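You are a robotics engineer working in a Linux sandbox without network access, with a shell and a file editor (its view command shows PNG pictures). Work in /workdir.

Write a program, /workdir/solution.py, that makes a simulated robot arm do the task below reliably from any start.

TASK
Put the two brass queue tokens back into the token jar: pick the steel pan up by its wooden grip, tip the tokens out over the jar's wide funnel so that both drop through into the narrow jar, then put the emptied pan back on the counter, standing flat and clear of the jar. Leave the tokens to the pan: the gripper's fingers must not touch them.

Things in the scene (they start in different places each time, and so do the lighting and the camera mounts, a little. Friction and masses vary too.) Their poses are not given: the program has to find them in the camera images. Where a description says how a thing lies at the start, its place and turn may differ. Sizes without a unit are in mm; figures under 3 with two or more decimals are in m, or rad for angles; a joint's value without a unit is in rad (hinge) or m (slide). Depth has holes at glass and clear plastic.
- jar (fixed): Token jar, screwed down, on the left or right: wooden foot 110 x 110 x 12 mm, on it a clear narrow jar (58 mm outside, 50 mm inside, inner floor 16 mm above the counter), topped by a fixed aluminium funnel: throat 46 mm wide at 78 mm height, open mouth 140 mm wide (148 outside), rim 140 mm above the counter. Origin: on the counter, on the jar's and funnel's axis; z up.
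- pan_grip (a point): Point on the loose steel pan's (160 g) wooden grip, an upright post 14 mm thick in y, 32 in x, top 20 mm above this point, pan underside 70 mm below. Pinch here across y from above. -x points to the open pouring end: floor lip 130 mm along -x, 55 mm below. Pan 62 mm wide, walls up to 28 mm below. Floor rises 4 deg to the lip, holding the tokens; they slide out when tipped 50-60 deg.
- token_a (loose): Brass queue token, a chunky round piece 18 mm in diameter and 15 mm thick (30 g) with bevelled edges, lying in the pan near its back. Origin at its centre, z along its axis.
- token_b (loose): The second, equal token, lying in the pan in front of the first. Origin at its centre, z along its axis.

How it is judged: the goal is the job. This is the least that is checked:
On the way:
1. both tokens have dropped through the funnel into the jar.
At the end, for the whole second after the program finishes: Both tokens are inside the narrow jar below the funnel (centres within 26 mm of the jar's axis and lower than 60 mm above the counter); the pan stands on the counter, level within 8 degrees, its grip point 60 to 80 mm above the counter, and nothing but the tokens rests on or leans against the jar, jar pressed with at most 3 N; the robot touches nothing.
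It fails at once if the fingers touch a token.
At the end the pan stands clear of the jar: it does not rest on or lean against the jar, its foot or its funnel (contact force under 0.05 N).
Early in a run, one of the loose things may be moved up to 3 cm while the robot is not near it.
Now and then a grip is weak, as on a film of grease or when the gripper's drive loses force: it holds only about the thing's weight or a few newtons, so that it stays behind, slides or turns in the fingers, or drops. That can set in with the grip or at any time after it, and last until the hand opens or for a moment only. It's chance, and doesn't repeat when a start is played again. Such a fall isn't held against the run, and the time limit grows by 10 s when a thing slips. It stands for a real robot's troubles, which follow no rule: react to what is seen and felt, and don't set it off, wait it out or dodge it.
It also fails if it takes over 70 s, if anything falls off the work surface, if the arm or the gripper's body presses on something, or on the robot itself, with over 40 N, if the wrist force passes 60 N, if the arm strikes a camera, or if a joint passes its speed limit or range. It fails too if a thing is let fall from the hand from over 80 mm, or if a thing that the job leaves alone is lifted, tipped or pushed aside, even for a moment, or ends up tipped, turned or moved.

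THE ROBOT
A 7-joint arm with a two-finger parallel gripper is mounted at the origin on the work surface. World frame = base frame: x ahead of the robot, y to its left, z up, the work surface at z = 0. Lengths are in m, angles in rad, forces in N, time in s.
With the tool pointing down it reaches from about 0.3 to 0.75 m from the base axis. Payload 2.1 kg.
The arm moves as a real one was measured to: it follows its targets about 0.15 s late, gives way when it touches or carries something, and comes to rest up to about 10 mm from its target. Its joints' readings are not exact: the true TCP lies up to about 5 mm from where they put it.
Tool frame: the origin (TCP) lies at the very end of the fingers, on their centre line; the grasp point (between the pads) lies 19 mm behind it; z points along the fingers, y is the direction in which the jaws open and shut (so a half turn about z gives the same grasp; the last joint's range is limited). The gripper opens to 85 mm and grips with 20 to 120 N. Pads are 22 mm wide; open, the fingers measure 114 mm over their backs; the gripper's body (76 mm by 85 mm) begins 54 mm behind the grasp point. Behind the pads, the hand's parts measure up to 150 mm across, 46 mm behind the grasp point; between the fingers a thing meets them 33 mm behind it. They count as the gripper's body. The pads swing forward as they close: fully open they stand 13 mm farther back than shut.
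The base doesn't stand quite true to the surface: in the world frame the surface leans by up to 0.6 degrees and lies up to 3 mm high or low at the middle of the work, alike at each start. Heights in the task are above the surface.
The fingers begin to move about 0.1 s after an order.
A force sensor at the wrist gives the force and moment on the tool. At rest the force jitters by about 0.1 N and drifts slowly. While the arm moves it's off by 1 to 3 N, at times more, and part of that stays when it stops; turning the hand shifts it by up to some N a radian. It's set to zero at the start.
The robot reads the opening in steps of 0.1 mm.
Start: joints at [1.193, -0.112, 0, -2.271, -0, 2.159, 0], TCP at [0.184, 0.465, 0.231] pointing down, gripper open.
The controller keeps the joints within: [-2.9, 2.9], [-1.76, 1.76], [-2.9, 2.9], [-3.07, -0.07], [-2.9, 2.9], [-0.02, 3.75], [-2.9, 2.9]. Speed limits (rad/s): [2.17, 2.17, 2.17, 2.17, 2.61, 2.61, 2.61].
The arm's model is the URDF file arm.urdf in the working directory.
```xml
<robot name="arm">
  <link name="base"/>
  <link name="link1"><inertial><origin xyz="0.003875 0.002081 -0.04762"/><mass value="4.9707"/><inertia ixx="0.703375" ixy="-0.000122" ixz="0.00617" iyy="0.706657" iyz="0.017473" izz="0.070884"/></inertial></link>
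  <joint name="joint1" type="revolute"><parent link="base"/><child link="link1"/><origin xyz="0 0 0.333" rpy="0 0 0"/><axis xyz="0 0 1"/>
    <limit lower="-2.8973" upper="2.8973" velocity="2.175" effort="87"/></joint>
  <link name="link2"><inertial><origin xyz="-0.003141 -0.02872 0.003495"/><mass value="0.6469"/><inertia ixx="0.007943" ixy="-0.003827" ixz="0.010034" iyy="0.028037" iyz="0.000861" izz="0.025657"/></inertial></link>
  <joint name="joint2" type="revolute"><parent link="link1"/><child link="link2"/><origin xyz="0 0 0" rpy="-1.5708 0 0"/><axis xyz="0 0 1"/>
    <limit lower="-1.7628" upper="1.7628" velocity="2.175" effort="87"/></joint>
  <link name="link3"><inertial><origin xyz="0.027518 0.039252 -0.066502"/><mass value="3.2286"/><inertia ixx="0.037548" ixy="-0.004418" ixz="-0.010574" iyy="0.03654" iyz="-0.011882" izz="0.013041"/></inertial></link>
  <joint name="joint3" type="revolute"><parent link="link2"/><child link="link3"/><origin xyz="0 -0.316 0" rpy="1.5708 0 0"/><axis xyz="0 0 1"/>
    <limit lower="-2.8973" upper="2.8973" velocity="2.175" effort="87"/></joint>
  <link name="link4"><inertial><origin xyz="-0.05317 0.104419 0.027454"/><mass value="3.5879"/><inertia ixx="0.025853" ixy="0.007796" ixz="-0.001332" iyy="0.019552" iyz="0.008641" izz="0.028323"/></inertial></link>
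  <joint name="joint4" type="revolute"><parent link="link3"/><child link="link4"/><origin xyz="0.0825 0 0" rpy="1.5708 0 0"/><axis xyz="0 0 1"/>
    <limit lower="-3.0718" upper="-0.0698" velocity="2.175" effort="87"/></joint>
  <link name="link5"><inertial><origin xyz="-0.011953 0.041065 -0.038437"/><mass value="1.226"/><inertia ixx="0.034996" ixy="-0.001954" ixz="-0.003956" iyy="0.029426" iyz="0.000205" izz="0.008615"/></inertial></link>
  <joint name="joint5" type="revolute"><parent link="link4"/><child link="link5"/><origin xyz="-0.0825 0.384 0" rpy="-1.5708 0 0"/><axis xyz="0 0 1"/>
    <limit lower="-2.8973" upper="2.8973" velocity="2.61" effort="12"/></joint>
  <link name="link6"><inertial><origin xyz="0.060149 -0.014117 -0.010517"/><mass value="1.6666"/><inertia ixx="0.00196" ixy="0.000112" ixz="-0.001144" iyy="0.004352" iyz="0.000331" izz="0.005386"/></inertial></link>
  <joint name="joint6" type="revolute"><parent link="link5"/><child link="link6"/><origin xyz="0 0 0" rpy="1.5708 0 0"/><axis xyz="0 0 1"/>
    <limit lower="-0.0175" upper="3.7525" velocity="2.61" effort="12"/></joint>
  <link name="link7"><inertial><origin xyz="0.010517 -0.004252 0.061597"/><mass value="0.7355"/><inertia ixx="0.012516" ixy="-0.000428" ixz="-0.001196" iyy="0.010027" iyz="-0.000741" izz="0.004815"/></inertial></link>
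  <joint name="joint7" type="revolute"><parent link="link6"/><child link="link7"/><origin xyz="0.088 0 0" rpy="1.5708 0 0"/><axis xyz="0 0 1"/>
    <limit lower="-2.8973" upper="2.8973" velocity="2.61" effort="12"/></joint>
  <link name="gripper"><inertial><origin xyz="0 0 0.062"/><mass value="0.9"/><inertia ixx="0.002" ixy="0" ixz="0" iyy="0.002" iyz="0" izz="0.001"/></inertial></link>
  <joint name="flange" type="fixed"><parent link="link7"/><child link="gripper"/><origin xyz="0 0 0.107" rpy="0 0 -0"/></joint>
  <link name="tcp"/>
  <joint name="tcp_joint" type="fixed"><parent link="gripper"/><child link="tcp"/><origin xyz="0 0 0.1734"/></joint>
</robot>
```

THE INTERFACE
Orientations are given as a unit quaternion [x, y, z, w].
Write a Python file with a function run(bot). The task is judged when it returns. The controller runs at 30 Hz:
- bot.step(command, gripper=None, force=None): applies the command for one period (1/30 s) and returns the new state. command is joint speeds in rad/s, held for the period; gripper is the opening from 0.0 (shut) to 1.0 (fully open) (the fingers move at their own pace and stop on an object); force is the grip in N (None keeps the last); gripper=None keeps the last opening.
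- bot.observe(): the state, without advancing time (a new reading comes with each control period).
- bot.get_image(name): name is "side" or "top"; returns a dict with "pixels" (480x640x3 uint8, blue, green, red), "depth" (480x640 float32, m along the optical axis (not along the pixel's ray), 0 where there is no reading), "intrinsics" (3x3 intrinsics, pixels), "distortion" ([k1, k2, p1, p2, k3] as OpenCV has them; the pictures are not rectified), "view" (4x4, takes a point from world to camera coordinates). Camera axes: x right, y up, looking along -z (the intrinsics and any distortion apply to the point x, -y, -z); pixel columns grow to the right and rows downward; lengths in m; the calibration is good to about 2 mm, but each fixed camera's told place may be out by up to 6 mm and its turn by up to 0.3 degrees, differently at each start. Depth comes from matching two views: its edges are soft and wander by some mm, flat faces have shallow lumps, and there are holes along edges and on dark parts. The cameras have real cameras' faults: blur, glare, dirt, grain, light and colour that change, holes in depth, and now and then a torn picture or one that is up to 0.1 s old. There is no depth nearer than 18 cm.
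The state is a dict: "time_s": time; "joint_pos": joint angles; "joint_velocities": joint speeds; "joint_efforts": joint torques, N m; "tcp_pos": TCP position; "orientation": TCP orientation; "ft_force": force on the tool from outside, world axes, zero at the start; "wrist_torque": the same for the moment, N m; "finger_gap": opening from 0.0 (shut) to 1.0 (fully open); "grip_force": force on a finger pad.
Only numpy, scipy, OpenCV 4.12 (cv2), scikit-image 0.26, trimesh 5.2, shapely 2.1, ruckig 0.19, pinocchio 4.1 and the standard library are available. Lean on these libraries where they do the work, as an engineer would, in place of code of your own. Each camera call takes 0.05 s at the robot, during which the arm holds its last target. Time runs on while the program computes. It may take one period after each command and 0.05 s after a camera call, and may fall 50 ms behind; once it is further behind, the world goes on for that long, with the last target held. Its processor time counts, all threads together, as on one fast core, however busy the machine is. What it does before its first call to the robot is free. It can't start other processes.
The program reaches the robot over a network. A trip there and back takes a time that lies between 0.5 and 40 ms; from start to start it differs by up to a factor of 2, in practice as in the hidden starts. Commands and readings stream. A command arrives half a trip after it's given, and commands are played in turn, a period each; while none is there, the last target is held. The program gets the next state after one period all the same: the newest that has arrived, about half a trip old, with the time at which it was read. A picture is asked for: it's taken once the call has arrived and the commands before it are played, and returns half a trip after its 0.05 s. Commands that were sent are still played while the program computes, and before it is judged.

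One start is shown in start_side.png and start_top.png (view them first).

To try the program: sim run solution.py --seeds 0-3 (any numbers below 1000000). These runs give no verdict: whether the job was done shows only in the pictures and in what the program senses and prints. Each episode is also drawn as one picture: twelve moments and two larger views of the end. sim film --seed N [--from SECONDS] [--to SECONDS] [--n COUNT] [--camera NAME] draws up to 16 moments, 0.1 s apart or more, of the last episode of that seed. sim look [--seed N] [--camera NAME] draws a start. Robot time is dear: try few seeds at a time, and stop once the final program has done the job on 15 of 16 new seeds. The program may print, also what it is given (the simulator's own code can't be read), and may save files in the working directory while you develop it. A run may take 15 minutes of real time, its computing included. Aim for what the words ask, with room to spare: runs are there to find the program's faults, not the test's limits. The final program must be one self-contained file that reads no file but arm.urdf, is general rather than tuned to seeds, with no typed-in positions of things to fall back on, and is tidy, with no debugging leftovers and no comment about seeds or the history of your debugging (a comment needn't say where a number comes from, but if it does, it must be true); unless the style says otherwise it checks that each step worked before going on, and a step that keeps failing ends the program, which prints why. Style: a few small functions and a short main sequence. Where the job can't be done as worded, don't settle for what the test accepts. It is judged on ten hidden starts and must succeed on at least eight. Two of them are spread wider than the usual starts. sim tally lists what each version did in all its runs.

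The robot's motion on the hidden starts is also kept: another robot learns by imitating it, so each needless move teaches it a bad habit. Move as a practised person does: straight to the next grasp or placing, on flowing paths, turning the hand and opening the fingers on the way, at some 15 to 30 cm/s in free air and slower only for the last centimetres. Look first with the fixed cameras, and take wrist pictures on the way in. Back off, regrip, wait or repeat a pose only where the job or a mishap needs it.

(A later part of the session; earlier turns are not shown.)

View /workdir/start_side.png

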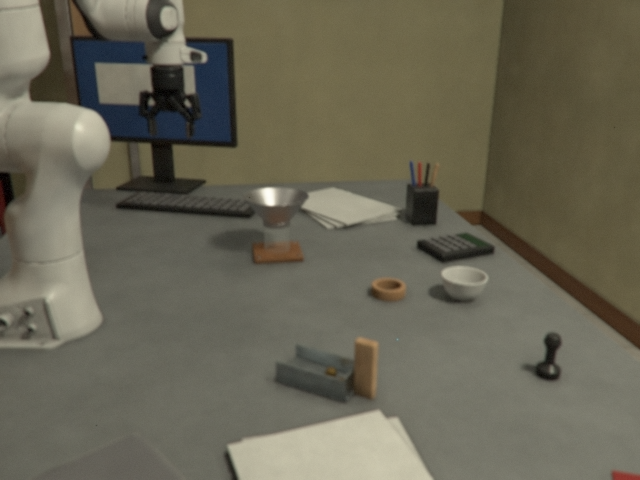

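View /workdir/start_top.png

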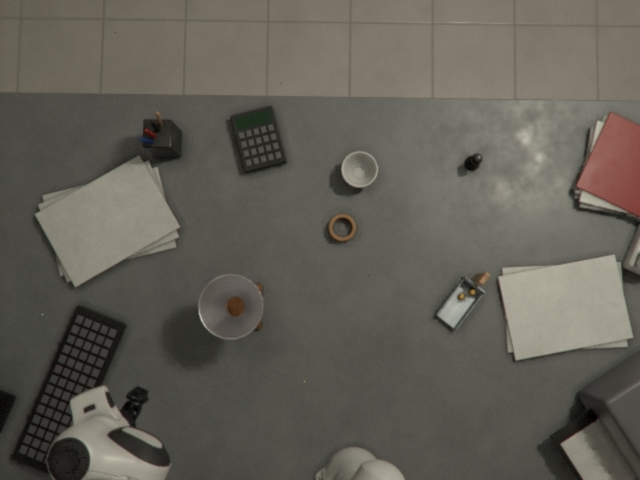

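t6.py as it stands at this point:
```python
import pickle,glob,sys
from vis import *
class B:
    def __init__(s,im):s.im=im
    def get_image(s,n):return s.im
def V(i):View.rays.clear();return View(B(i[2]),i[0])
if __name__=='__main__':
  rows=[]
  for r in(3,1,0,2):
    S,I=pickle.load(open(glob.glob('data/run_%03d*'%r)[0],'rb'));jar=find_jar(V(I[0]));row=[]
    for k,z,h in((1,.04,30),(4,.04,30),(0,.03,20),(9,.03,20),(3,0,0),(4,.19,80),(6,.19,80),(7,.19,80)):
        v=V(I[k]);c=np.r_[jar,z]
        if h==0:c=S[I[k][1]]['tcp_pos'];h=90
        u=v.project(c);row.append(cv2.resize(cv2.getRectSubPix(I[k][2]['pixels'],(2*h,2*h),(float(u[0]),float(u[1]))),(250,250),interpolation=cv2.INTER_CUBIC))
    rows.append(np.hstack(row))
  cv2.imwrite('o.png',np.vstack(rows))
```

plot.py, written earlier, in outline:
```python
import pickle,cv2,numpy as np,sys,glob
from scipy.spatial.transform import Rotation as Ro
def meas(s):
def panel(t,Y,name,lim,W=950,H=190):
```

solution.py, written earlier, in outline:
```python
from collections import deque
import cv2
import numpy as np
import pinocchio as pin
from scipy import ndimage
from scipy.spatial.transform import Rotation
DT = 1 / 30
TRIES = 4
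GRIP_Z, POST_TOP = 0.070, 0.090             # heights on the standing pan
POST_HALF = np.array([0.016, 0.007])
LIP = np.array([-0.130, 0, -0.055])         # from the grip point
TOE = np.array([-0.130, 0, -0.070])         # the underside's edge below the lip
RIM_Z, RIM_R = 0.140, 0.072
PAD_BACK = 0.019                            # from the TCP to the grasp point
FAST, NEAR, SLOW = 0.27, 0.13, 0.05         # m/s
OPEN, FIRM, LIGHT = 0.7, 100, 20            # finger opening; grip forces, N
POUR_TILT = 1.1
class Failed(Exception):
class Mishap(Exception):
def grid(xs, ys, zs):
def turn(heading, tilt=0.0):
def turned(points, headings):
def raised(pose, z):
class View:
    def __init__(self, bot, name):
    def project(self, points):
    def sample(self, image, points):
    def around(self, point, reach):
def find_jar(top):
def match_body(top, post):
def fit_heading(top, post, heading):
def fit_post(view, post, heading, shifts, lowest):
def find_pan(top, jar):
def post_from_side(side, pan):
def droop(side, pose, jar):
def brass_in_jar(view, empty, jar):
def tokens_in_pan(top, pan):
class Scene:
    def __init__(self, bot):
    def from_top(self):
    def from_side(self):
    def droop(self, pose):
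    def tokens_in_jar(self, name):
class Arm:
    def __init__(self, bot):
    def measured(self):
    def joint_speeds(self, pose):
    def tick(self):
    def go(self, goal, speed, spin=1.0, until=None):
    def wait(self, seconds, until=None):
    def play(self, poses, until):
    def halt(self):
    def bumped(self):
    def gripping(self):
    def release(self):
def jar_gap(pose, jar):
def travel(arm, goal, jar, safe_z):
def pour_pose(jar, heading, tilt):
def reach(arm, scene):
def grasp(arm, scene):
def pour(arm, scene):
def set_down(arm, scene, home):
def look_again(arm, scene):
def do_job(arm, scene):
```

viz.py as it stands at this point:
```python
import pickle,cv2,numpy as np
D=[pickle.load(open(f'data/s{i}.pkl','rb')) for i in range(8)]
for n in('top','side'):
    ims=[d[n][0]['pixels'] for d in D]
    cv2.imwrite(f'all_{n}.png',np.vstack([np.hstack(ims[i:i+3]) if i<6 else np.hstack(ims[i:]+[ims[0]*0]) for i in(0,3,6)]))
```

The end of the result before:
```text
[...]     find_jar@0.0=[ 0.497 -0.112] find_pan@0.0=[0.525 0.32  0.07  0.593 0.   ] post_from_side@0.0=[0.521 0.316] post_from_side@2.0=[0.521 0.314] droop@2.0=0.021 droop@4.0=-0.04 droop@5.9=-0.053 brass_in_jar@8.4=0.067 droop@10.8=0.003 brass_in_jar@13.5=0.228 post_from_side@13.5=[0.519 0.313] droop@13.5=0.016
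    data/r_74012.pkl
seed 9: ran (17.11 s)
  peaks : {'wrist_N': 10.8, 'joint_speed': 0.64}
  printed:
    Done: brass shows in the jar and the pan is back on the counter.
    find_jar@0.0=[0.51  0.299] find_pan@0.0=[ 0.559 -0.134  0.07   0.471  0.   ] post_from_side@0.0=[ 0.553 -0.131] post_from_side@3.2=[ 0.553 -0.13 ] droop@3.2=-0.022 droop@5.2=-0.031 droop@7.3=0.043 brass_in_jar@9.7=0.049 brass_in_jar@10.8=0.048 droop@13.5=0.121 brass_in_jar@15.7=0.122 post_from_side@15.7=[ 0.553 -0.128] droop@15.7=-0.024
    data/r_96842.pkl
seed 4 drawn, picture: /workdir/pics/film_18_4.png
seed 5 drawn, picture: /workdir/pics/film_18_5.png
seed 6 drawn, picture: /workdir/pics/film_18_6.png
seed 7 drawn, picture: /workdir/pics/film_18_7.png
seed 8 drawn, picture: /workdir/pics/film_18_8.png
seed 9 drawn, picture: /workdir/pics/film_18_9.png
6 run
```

```bash
cd /workdir; python3 plot.py data/r_50527.pkl data/r_17046.pkl data/r_96842.pkl data/r_74012.pkl
cat > ends.py <<'E'
from t6 import *
import re
# end crops for the last N logged runs: top jar, side jar, side pan
L=open('runs.log').read();R=re.findall(r'seed (\d+): .*?(data/r_\d+\.pkl)',L,re.S)[-int(sys.argv[1]):]
T=[]
for seed,f in R:
    S,I=pickle.load(open(f,'rb'));top=V(I[0]);jar=find_jar(top);row=[]
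    lt=[i for i in I if i[0]=='top'][-1];ls=[i for i in I if i[0]=='side'][-1]
    p=np.r_[S[-1]['tcp_pos'][:2]-[.04,0],.05]
    for im,c,h in((lt,np.r_[jar,.05],24),(ls,np.r_[jar,.04],30),(ls,p,75)):
        u=V(im).project(c);x=cv2.resize(cv2.getRectSubPix(im[2]['pixels'],(2*h,2*h),(float(u[0]),float(u[1]))),(200,200),interpolation=cv2.INTER_CUBIC)
        row.append(np.clip(x*(120/x.mean()),0,255).astype(np.uint8))
    r=np.hstack(row);cv2.putText(r,seed,(3,18),0,.6,(0,255,255),2);T.append(r)
T+=[T[0]*0]*(-len(T)%3)
cv2.imwrite('o.png',np.vstack([np.hstack(T[i:i+3]) for i in range(0,len(T),3)]))
E
python3 ends.py 6
```

View /workdir/p.png

View /workdir/o.png

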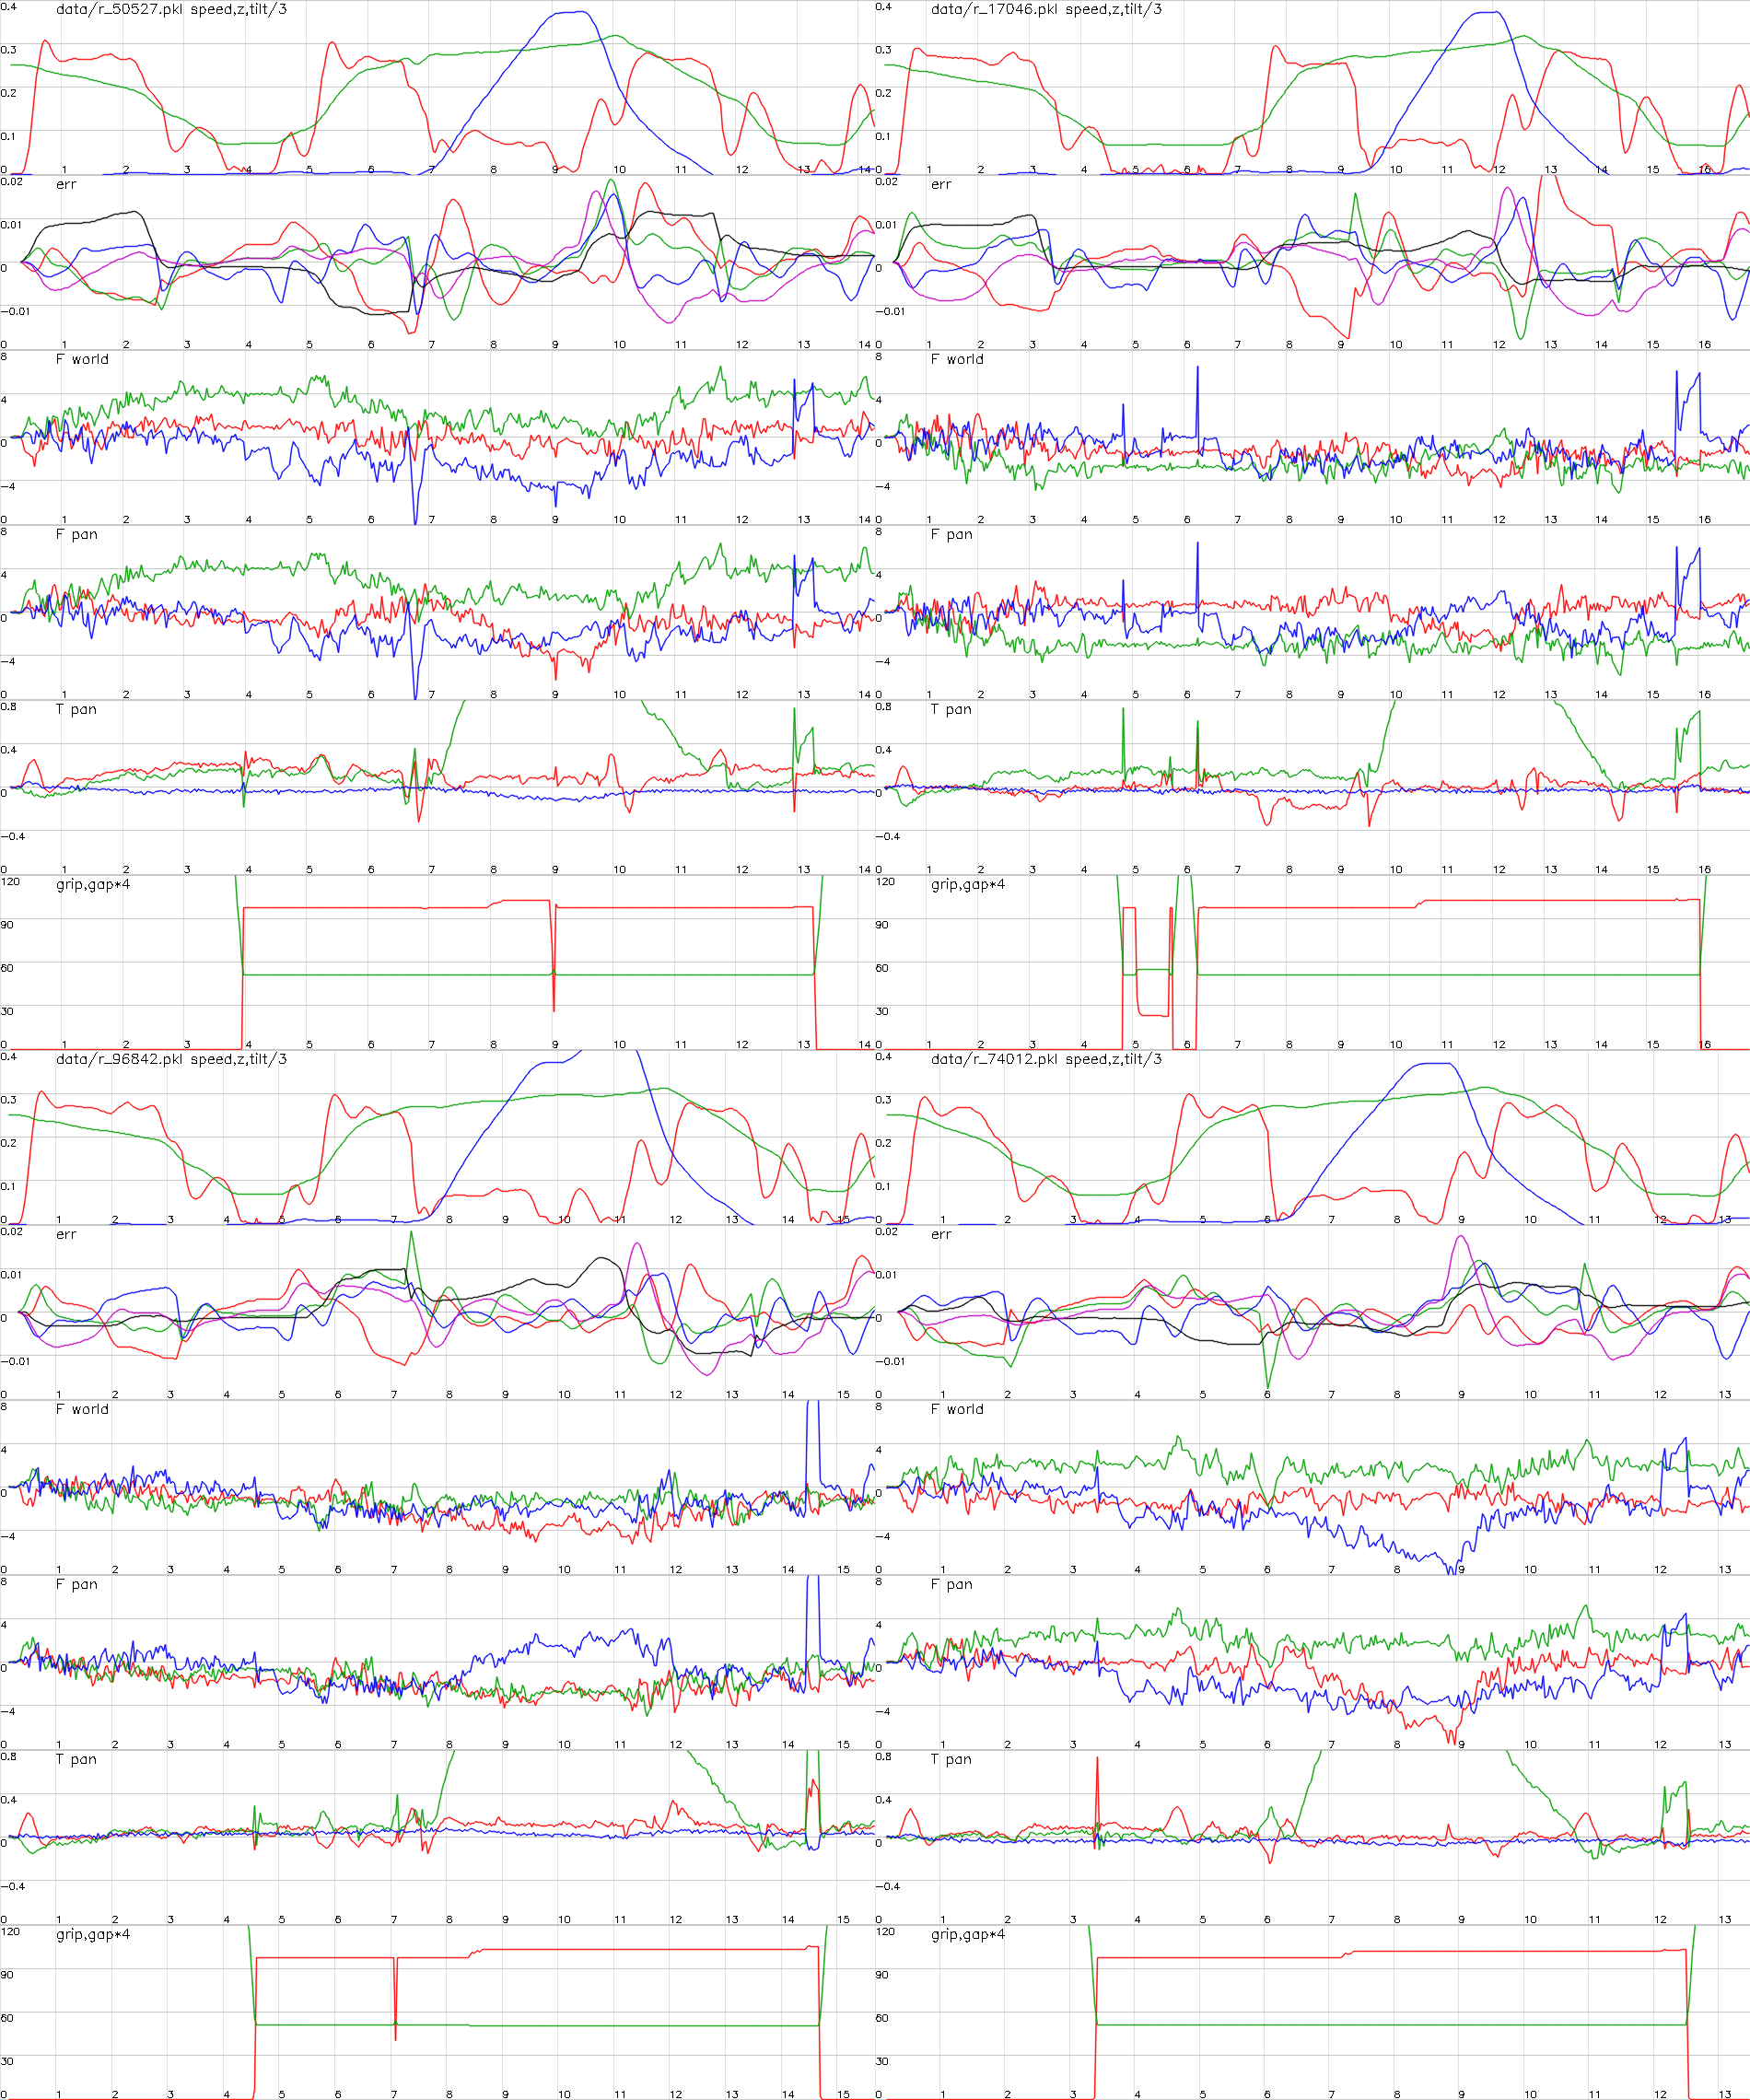

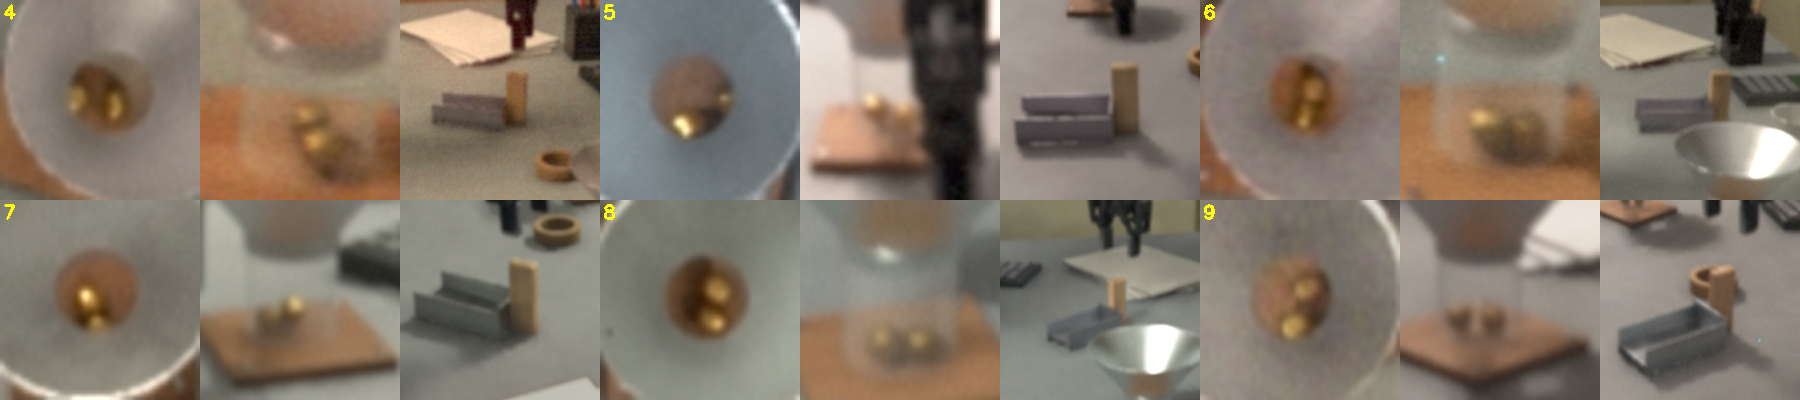

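```bash
cd /workdir; cat > t8.py <<'E'
from t6 import *
import solution as so,re
from plot import meas
np.set_printoptions(precision=3,suppress=True,linewidth=220)
S,I=pickle.load(open('data/r_50527.pkl','rb'))
for s in S:
    if 6.3<s['time_s']<7.0:print('%.2f'%s['time_s'],s['ref'],meas(s)[0],s['cmd'].round(2),s['joint_pos'].round(2))
def W(i):so.View.rays.clear();return so.View(B(i[2]),i[0])
for seed,f in re.findall(r'seed (\d+): .*?(data/r_\d+\.pkl)',open('runs.log').read(),re.S):
    S,I=pickle.load(open(f,'rb'));top,side=W(I[0]),W(I[1]);jar=so.find_jar(top)
    print(seed,[round(float(so.brass_in_jar(W(i),side,jar)),3) for i in I[2:] if i[0]=='side'])
for i in range(8):
    d=pickle.load(open(f'data/s{i}.pkl','rb'));top=W(('top',0,d['top'][0]));jar=so.find_jar(top);t2=W(('top',0,d['top'][1]))
    print(so.brass_in_jar(t2,top,jar),so.tokens_in_pan(top,so.find_pan(top,jar)),so.tokens_in_pan(t2,so.find_pan(t2,jar)))
E
python3 t8.py
```

```text
6.33 [ 0.728 -0.142  0.254  0.418  0.   ] [ 0.699 -0.1    0.251  0.239  0.014] [-0.38  0.69  0.1   1.25 -0.06 -0.56 -0.99] [-0.08  0.51 -0.07 -1.43  0.03  1.95 -0.4 ]
6.36 [ 0.731 -0.15   0.256  0.442  0.   ] [ 0.702 -0.108  0.252  0.263  0.014] [-0.37  0.74  0.1   1.35 -0.06 -0.6  -0.99] [-0.1   0.52 -0.07 -1.4   0.03  1.94 -0.43]
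6.39 [ 0.735 -0.159  0.258  0.466  0.   ] [ 0.705 -0.116  0.254  0.288  0.013] [-0.36  0.8   0.1   1.46 -0.06 -0.65 -0.98] [-0.11  0.54 -0.07 -1.37  0.03  1.92 -0.47]
6.42 [ 0.738 -0.167  0.259  0.49   0.   ] [ 0.709 -0.124  0.256  0.312  0.013] [-0.35  0.87  0.09  1.59 -0.06 -0.71 -0.97] [-0.12  0.55 -0.06 -1.34  0.03  1.91 -0.5 ]
6.46 [ 0.741 -0.175  0.261  0.513  0.   ] [ 0.712 -0.132  0.258  0.336  0.012] [-0.33  0.93  0.09  1.7  -0.06 -0.75 -0.94] [-0.14  0.57 -0.06 -1.3   0.03  1.89 -0.53]
6.49 [ 0.745 -0.182  0.262  0.535  0.001] [ 0.715 -0.139  0.26   0.361  0.011] [-0.3   0.93  0.08  1.7  -0.04 -0.74 -0.85] [-0.15  0.59 -0.06 -1.27  0.02  1.88 -0.56]
6.53 [ 0.747 -0.189  0.263  0.555  0.003] [ 0.718 -0.147  0.262  0.385  0.01 ] [-0.27  0.93  0.08  1.7  -0.02 -0.73 -0.78] [-0.16  0.61 -0.05 -1.23  0.02  1.86 -0.6 ]
6.56 [ 0.75  -0.195  0.265  0.572  0.006] [ 0.721 -0.155  0.263  0.41   0.009] [-0.26  0.93  0.08  1.7   0.   -0.71 -0.73] [-0.18  0.63 -0.05 -1.19  0.02  1.84 -0.63]
6.59 [ 0.751 -0.199  0.266  0.586  0.01 ] [ 0.724 -0.162  0.265  0.433  0.007] [-0.26  0.91  0.08  1.67  0.04 -0.67 -0.68] [-0.19  0.65 -0.05 -1.15  0.02  1.82 -0.66]
6.62 [ 0.753 -0.203  0.266  0.596  0.016] [ 0.727 -0.17   0.266  0.456  0.004] [-0.2   0.59  0.07  1.09  0.07 -0.39 -0.47] [-0.2   0.68 -0.04 -1.11  0.02  1.8  -0.69]
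6.66 [ 0.753 -0.206  0.267  0.603  0.023] [ 0.728 -0.176  0.265  0.478 -0.001] [-0.18  0.21  0.08  0.39  0.1  -0.05 -0.34] [-0.21  0.7  -0.04 -1.07  0.02  1.78 -0.72]
6.77 [ 0.753 -0.207  0.268  0.607  0.031] [ 0.731 -0.194  0.254  0.538 -0.018] [-0.18  0.3   0.08  0.53  0.13 -0.07 -0.26] [-0.24  0.79 -0.03 -0.95  0.02  1.71 -0.8 ]
6.80 [ 0.753 -0.208  0.268  0.609  0.041] [ 0.735 -0.198  0.253  0.551 -0.012] [-0.16 -0.06  0.11 -0.08  0.17  0.22 -0.16] [-0.25  0.81 -0.02 -0.91  0.02  1.7  -0.82]
6.83 [ 0.753 -0.209  0.268  0.61   0.051] [ 0.739 -0.202  0.254  0.56  -0.004] [-0.16 -0.4   0.1  -0.67  0.2   0.49 -0.13] [-0.26  0.83 -0.02 -0.87  0.02  1.69 -0.83]
6.87 [ 0.752 -0.21   0.269  0.61   0.063] [ 0.743 -0.205  0.257  0.567  0.003] [-0.16 -0.63  0.1  -1.09  0.23  0.7  -0.12] [-0.26  0.85 -0.02 -0.84  0.02  1.69 -0.84]
6.90 [ 0.752 -0.21   0.269  0.61   0.075] [ 0.746 -0.207  0.26   0.574  0.01 ] [-0.18 -0.73  0.09 -1.28  0.26  0.81 -0.14] [-0.27  0.86 -0.01 -0.81  0.02  1.68 -0.85]
6.93 [ 0.751 -0.211  0.269  0.61   0.088] [ 0.748 -0.208  0.264  0.579  0.017] [-0.19 -0.76  0.1  -1.36  0.3   0.87 -0.18] [-0.27  0.87 -0.01 -0.79  0.02  1.67 -0.86]
6.97 [ 0.75  -0.211  0.27   0.61   0.103] [ 0.75  -0.209  0.268  0.584  0.024] [-0.21 -0.78  0.1  -1.41  0.34  0.92 -0.21] [-0.27  0.87 -0.01 -0.77  0.02  1.67 -0.86]
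4 [0.032, 0.035, 0.03, 0.115, 0.099, 0.143]
5 [0.1, 0.048, 0.011, 0.071, 0.093, 0.064]
6 [0.01, 0.011, 0.008, 0.079, 0.097, 0.095]
7 [0.008, 0.007, 0.01, 0.084, 0.082, 0.087]
8 [0.005, 0.006, 0.005, 0.067, 0.07, 0.075]
9 [0.006, 0.006, 0.006, 0.046, 0.048, 0.034, 0.032]
0.008728989 2 2
0.008544272 2 2
0.06289219 2 2
0.016373623 2 2
0.008930374 2 2
0.005654703 2 2
0.048191473 2 2
0.009360928 2 2
```

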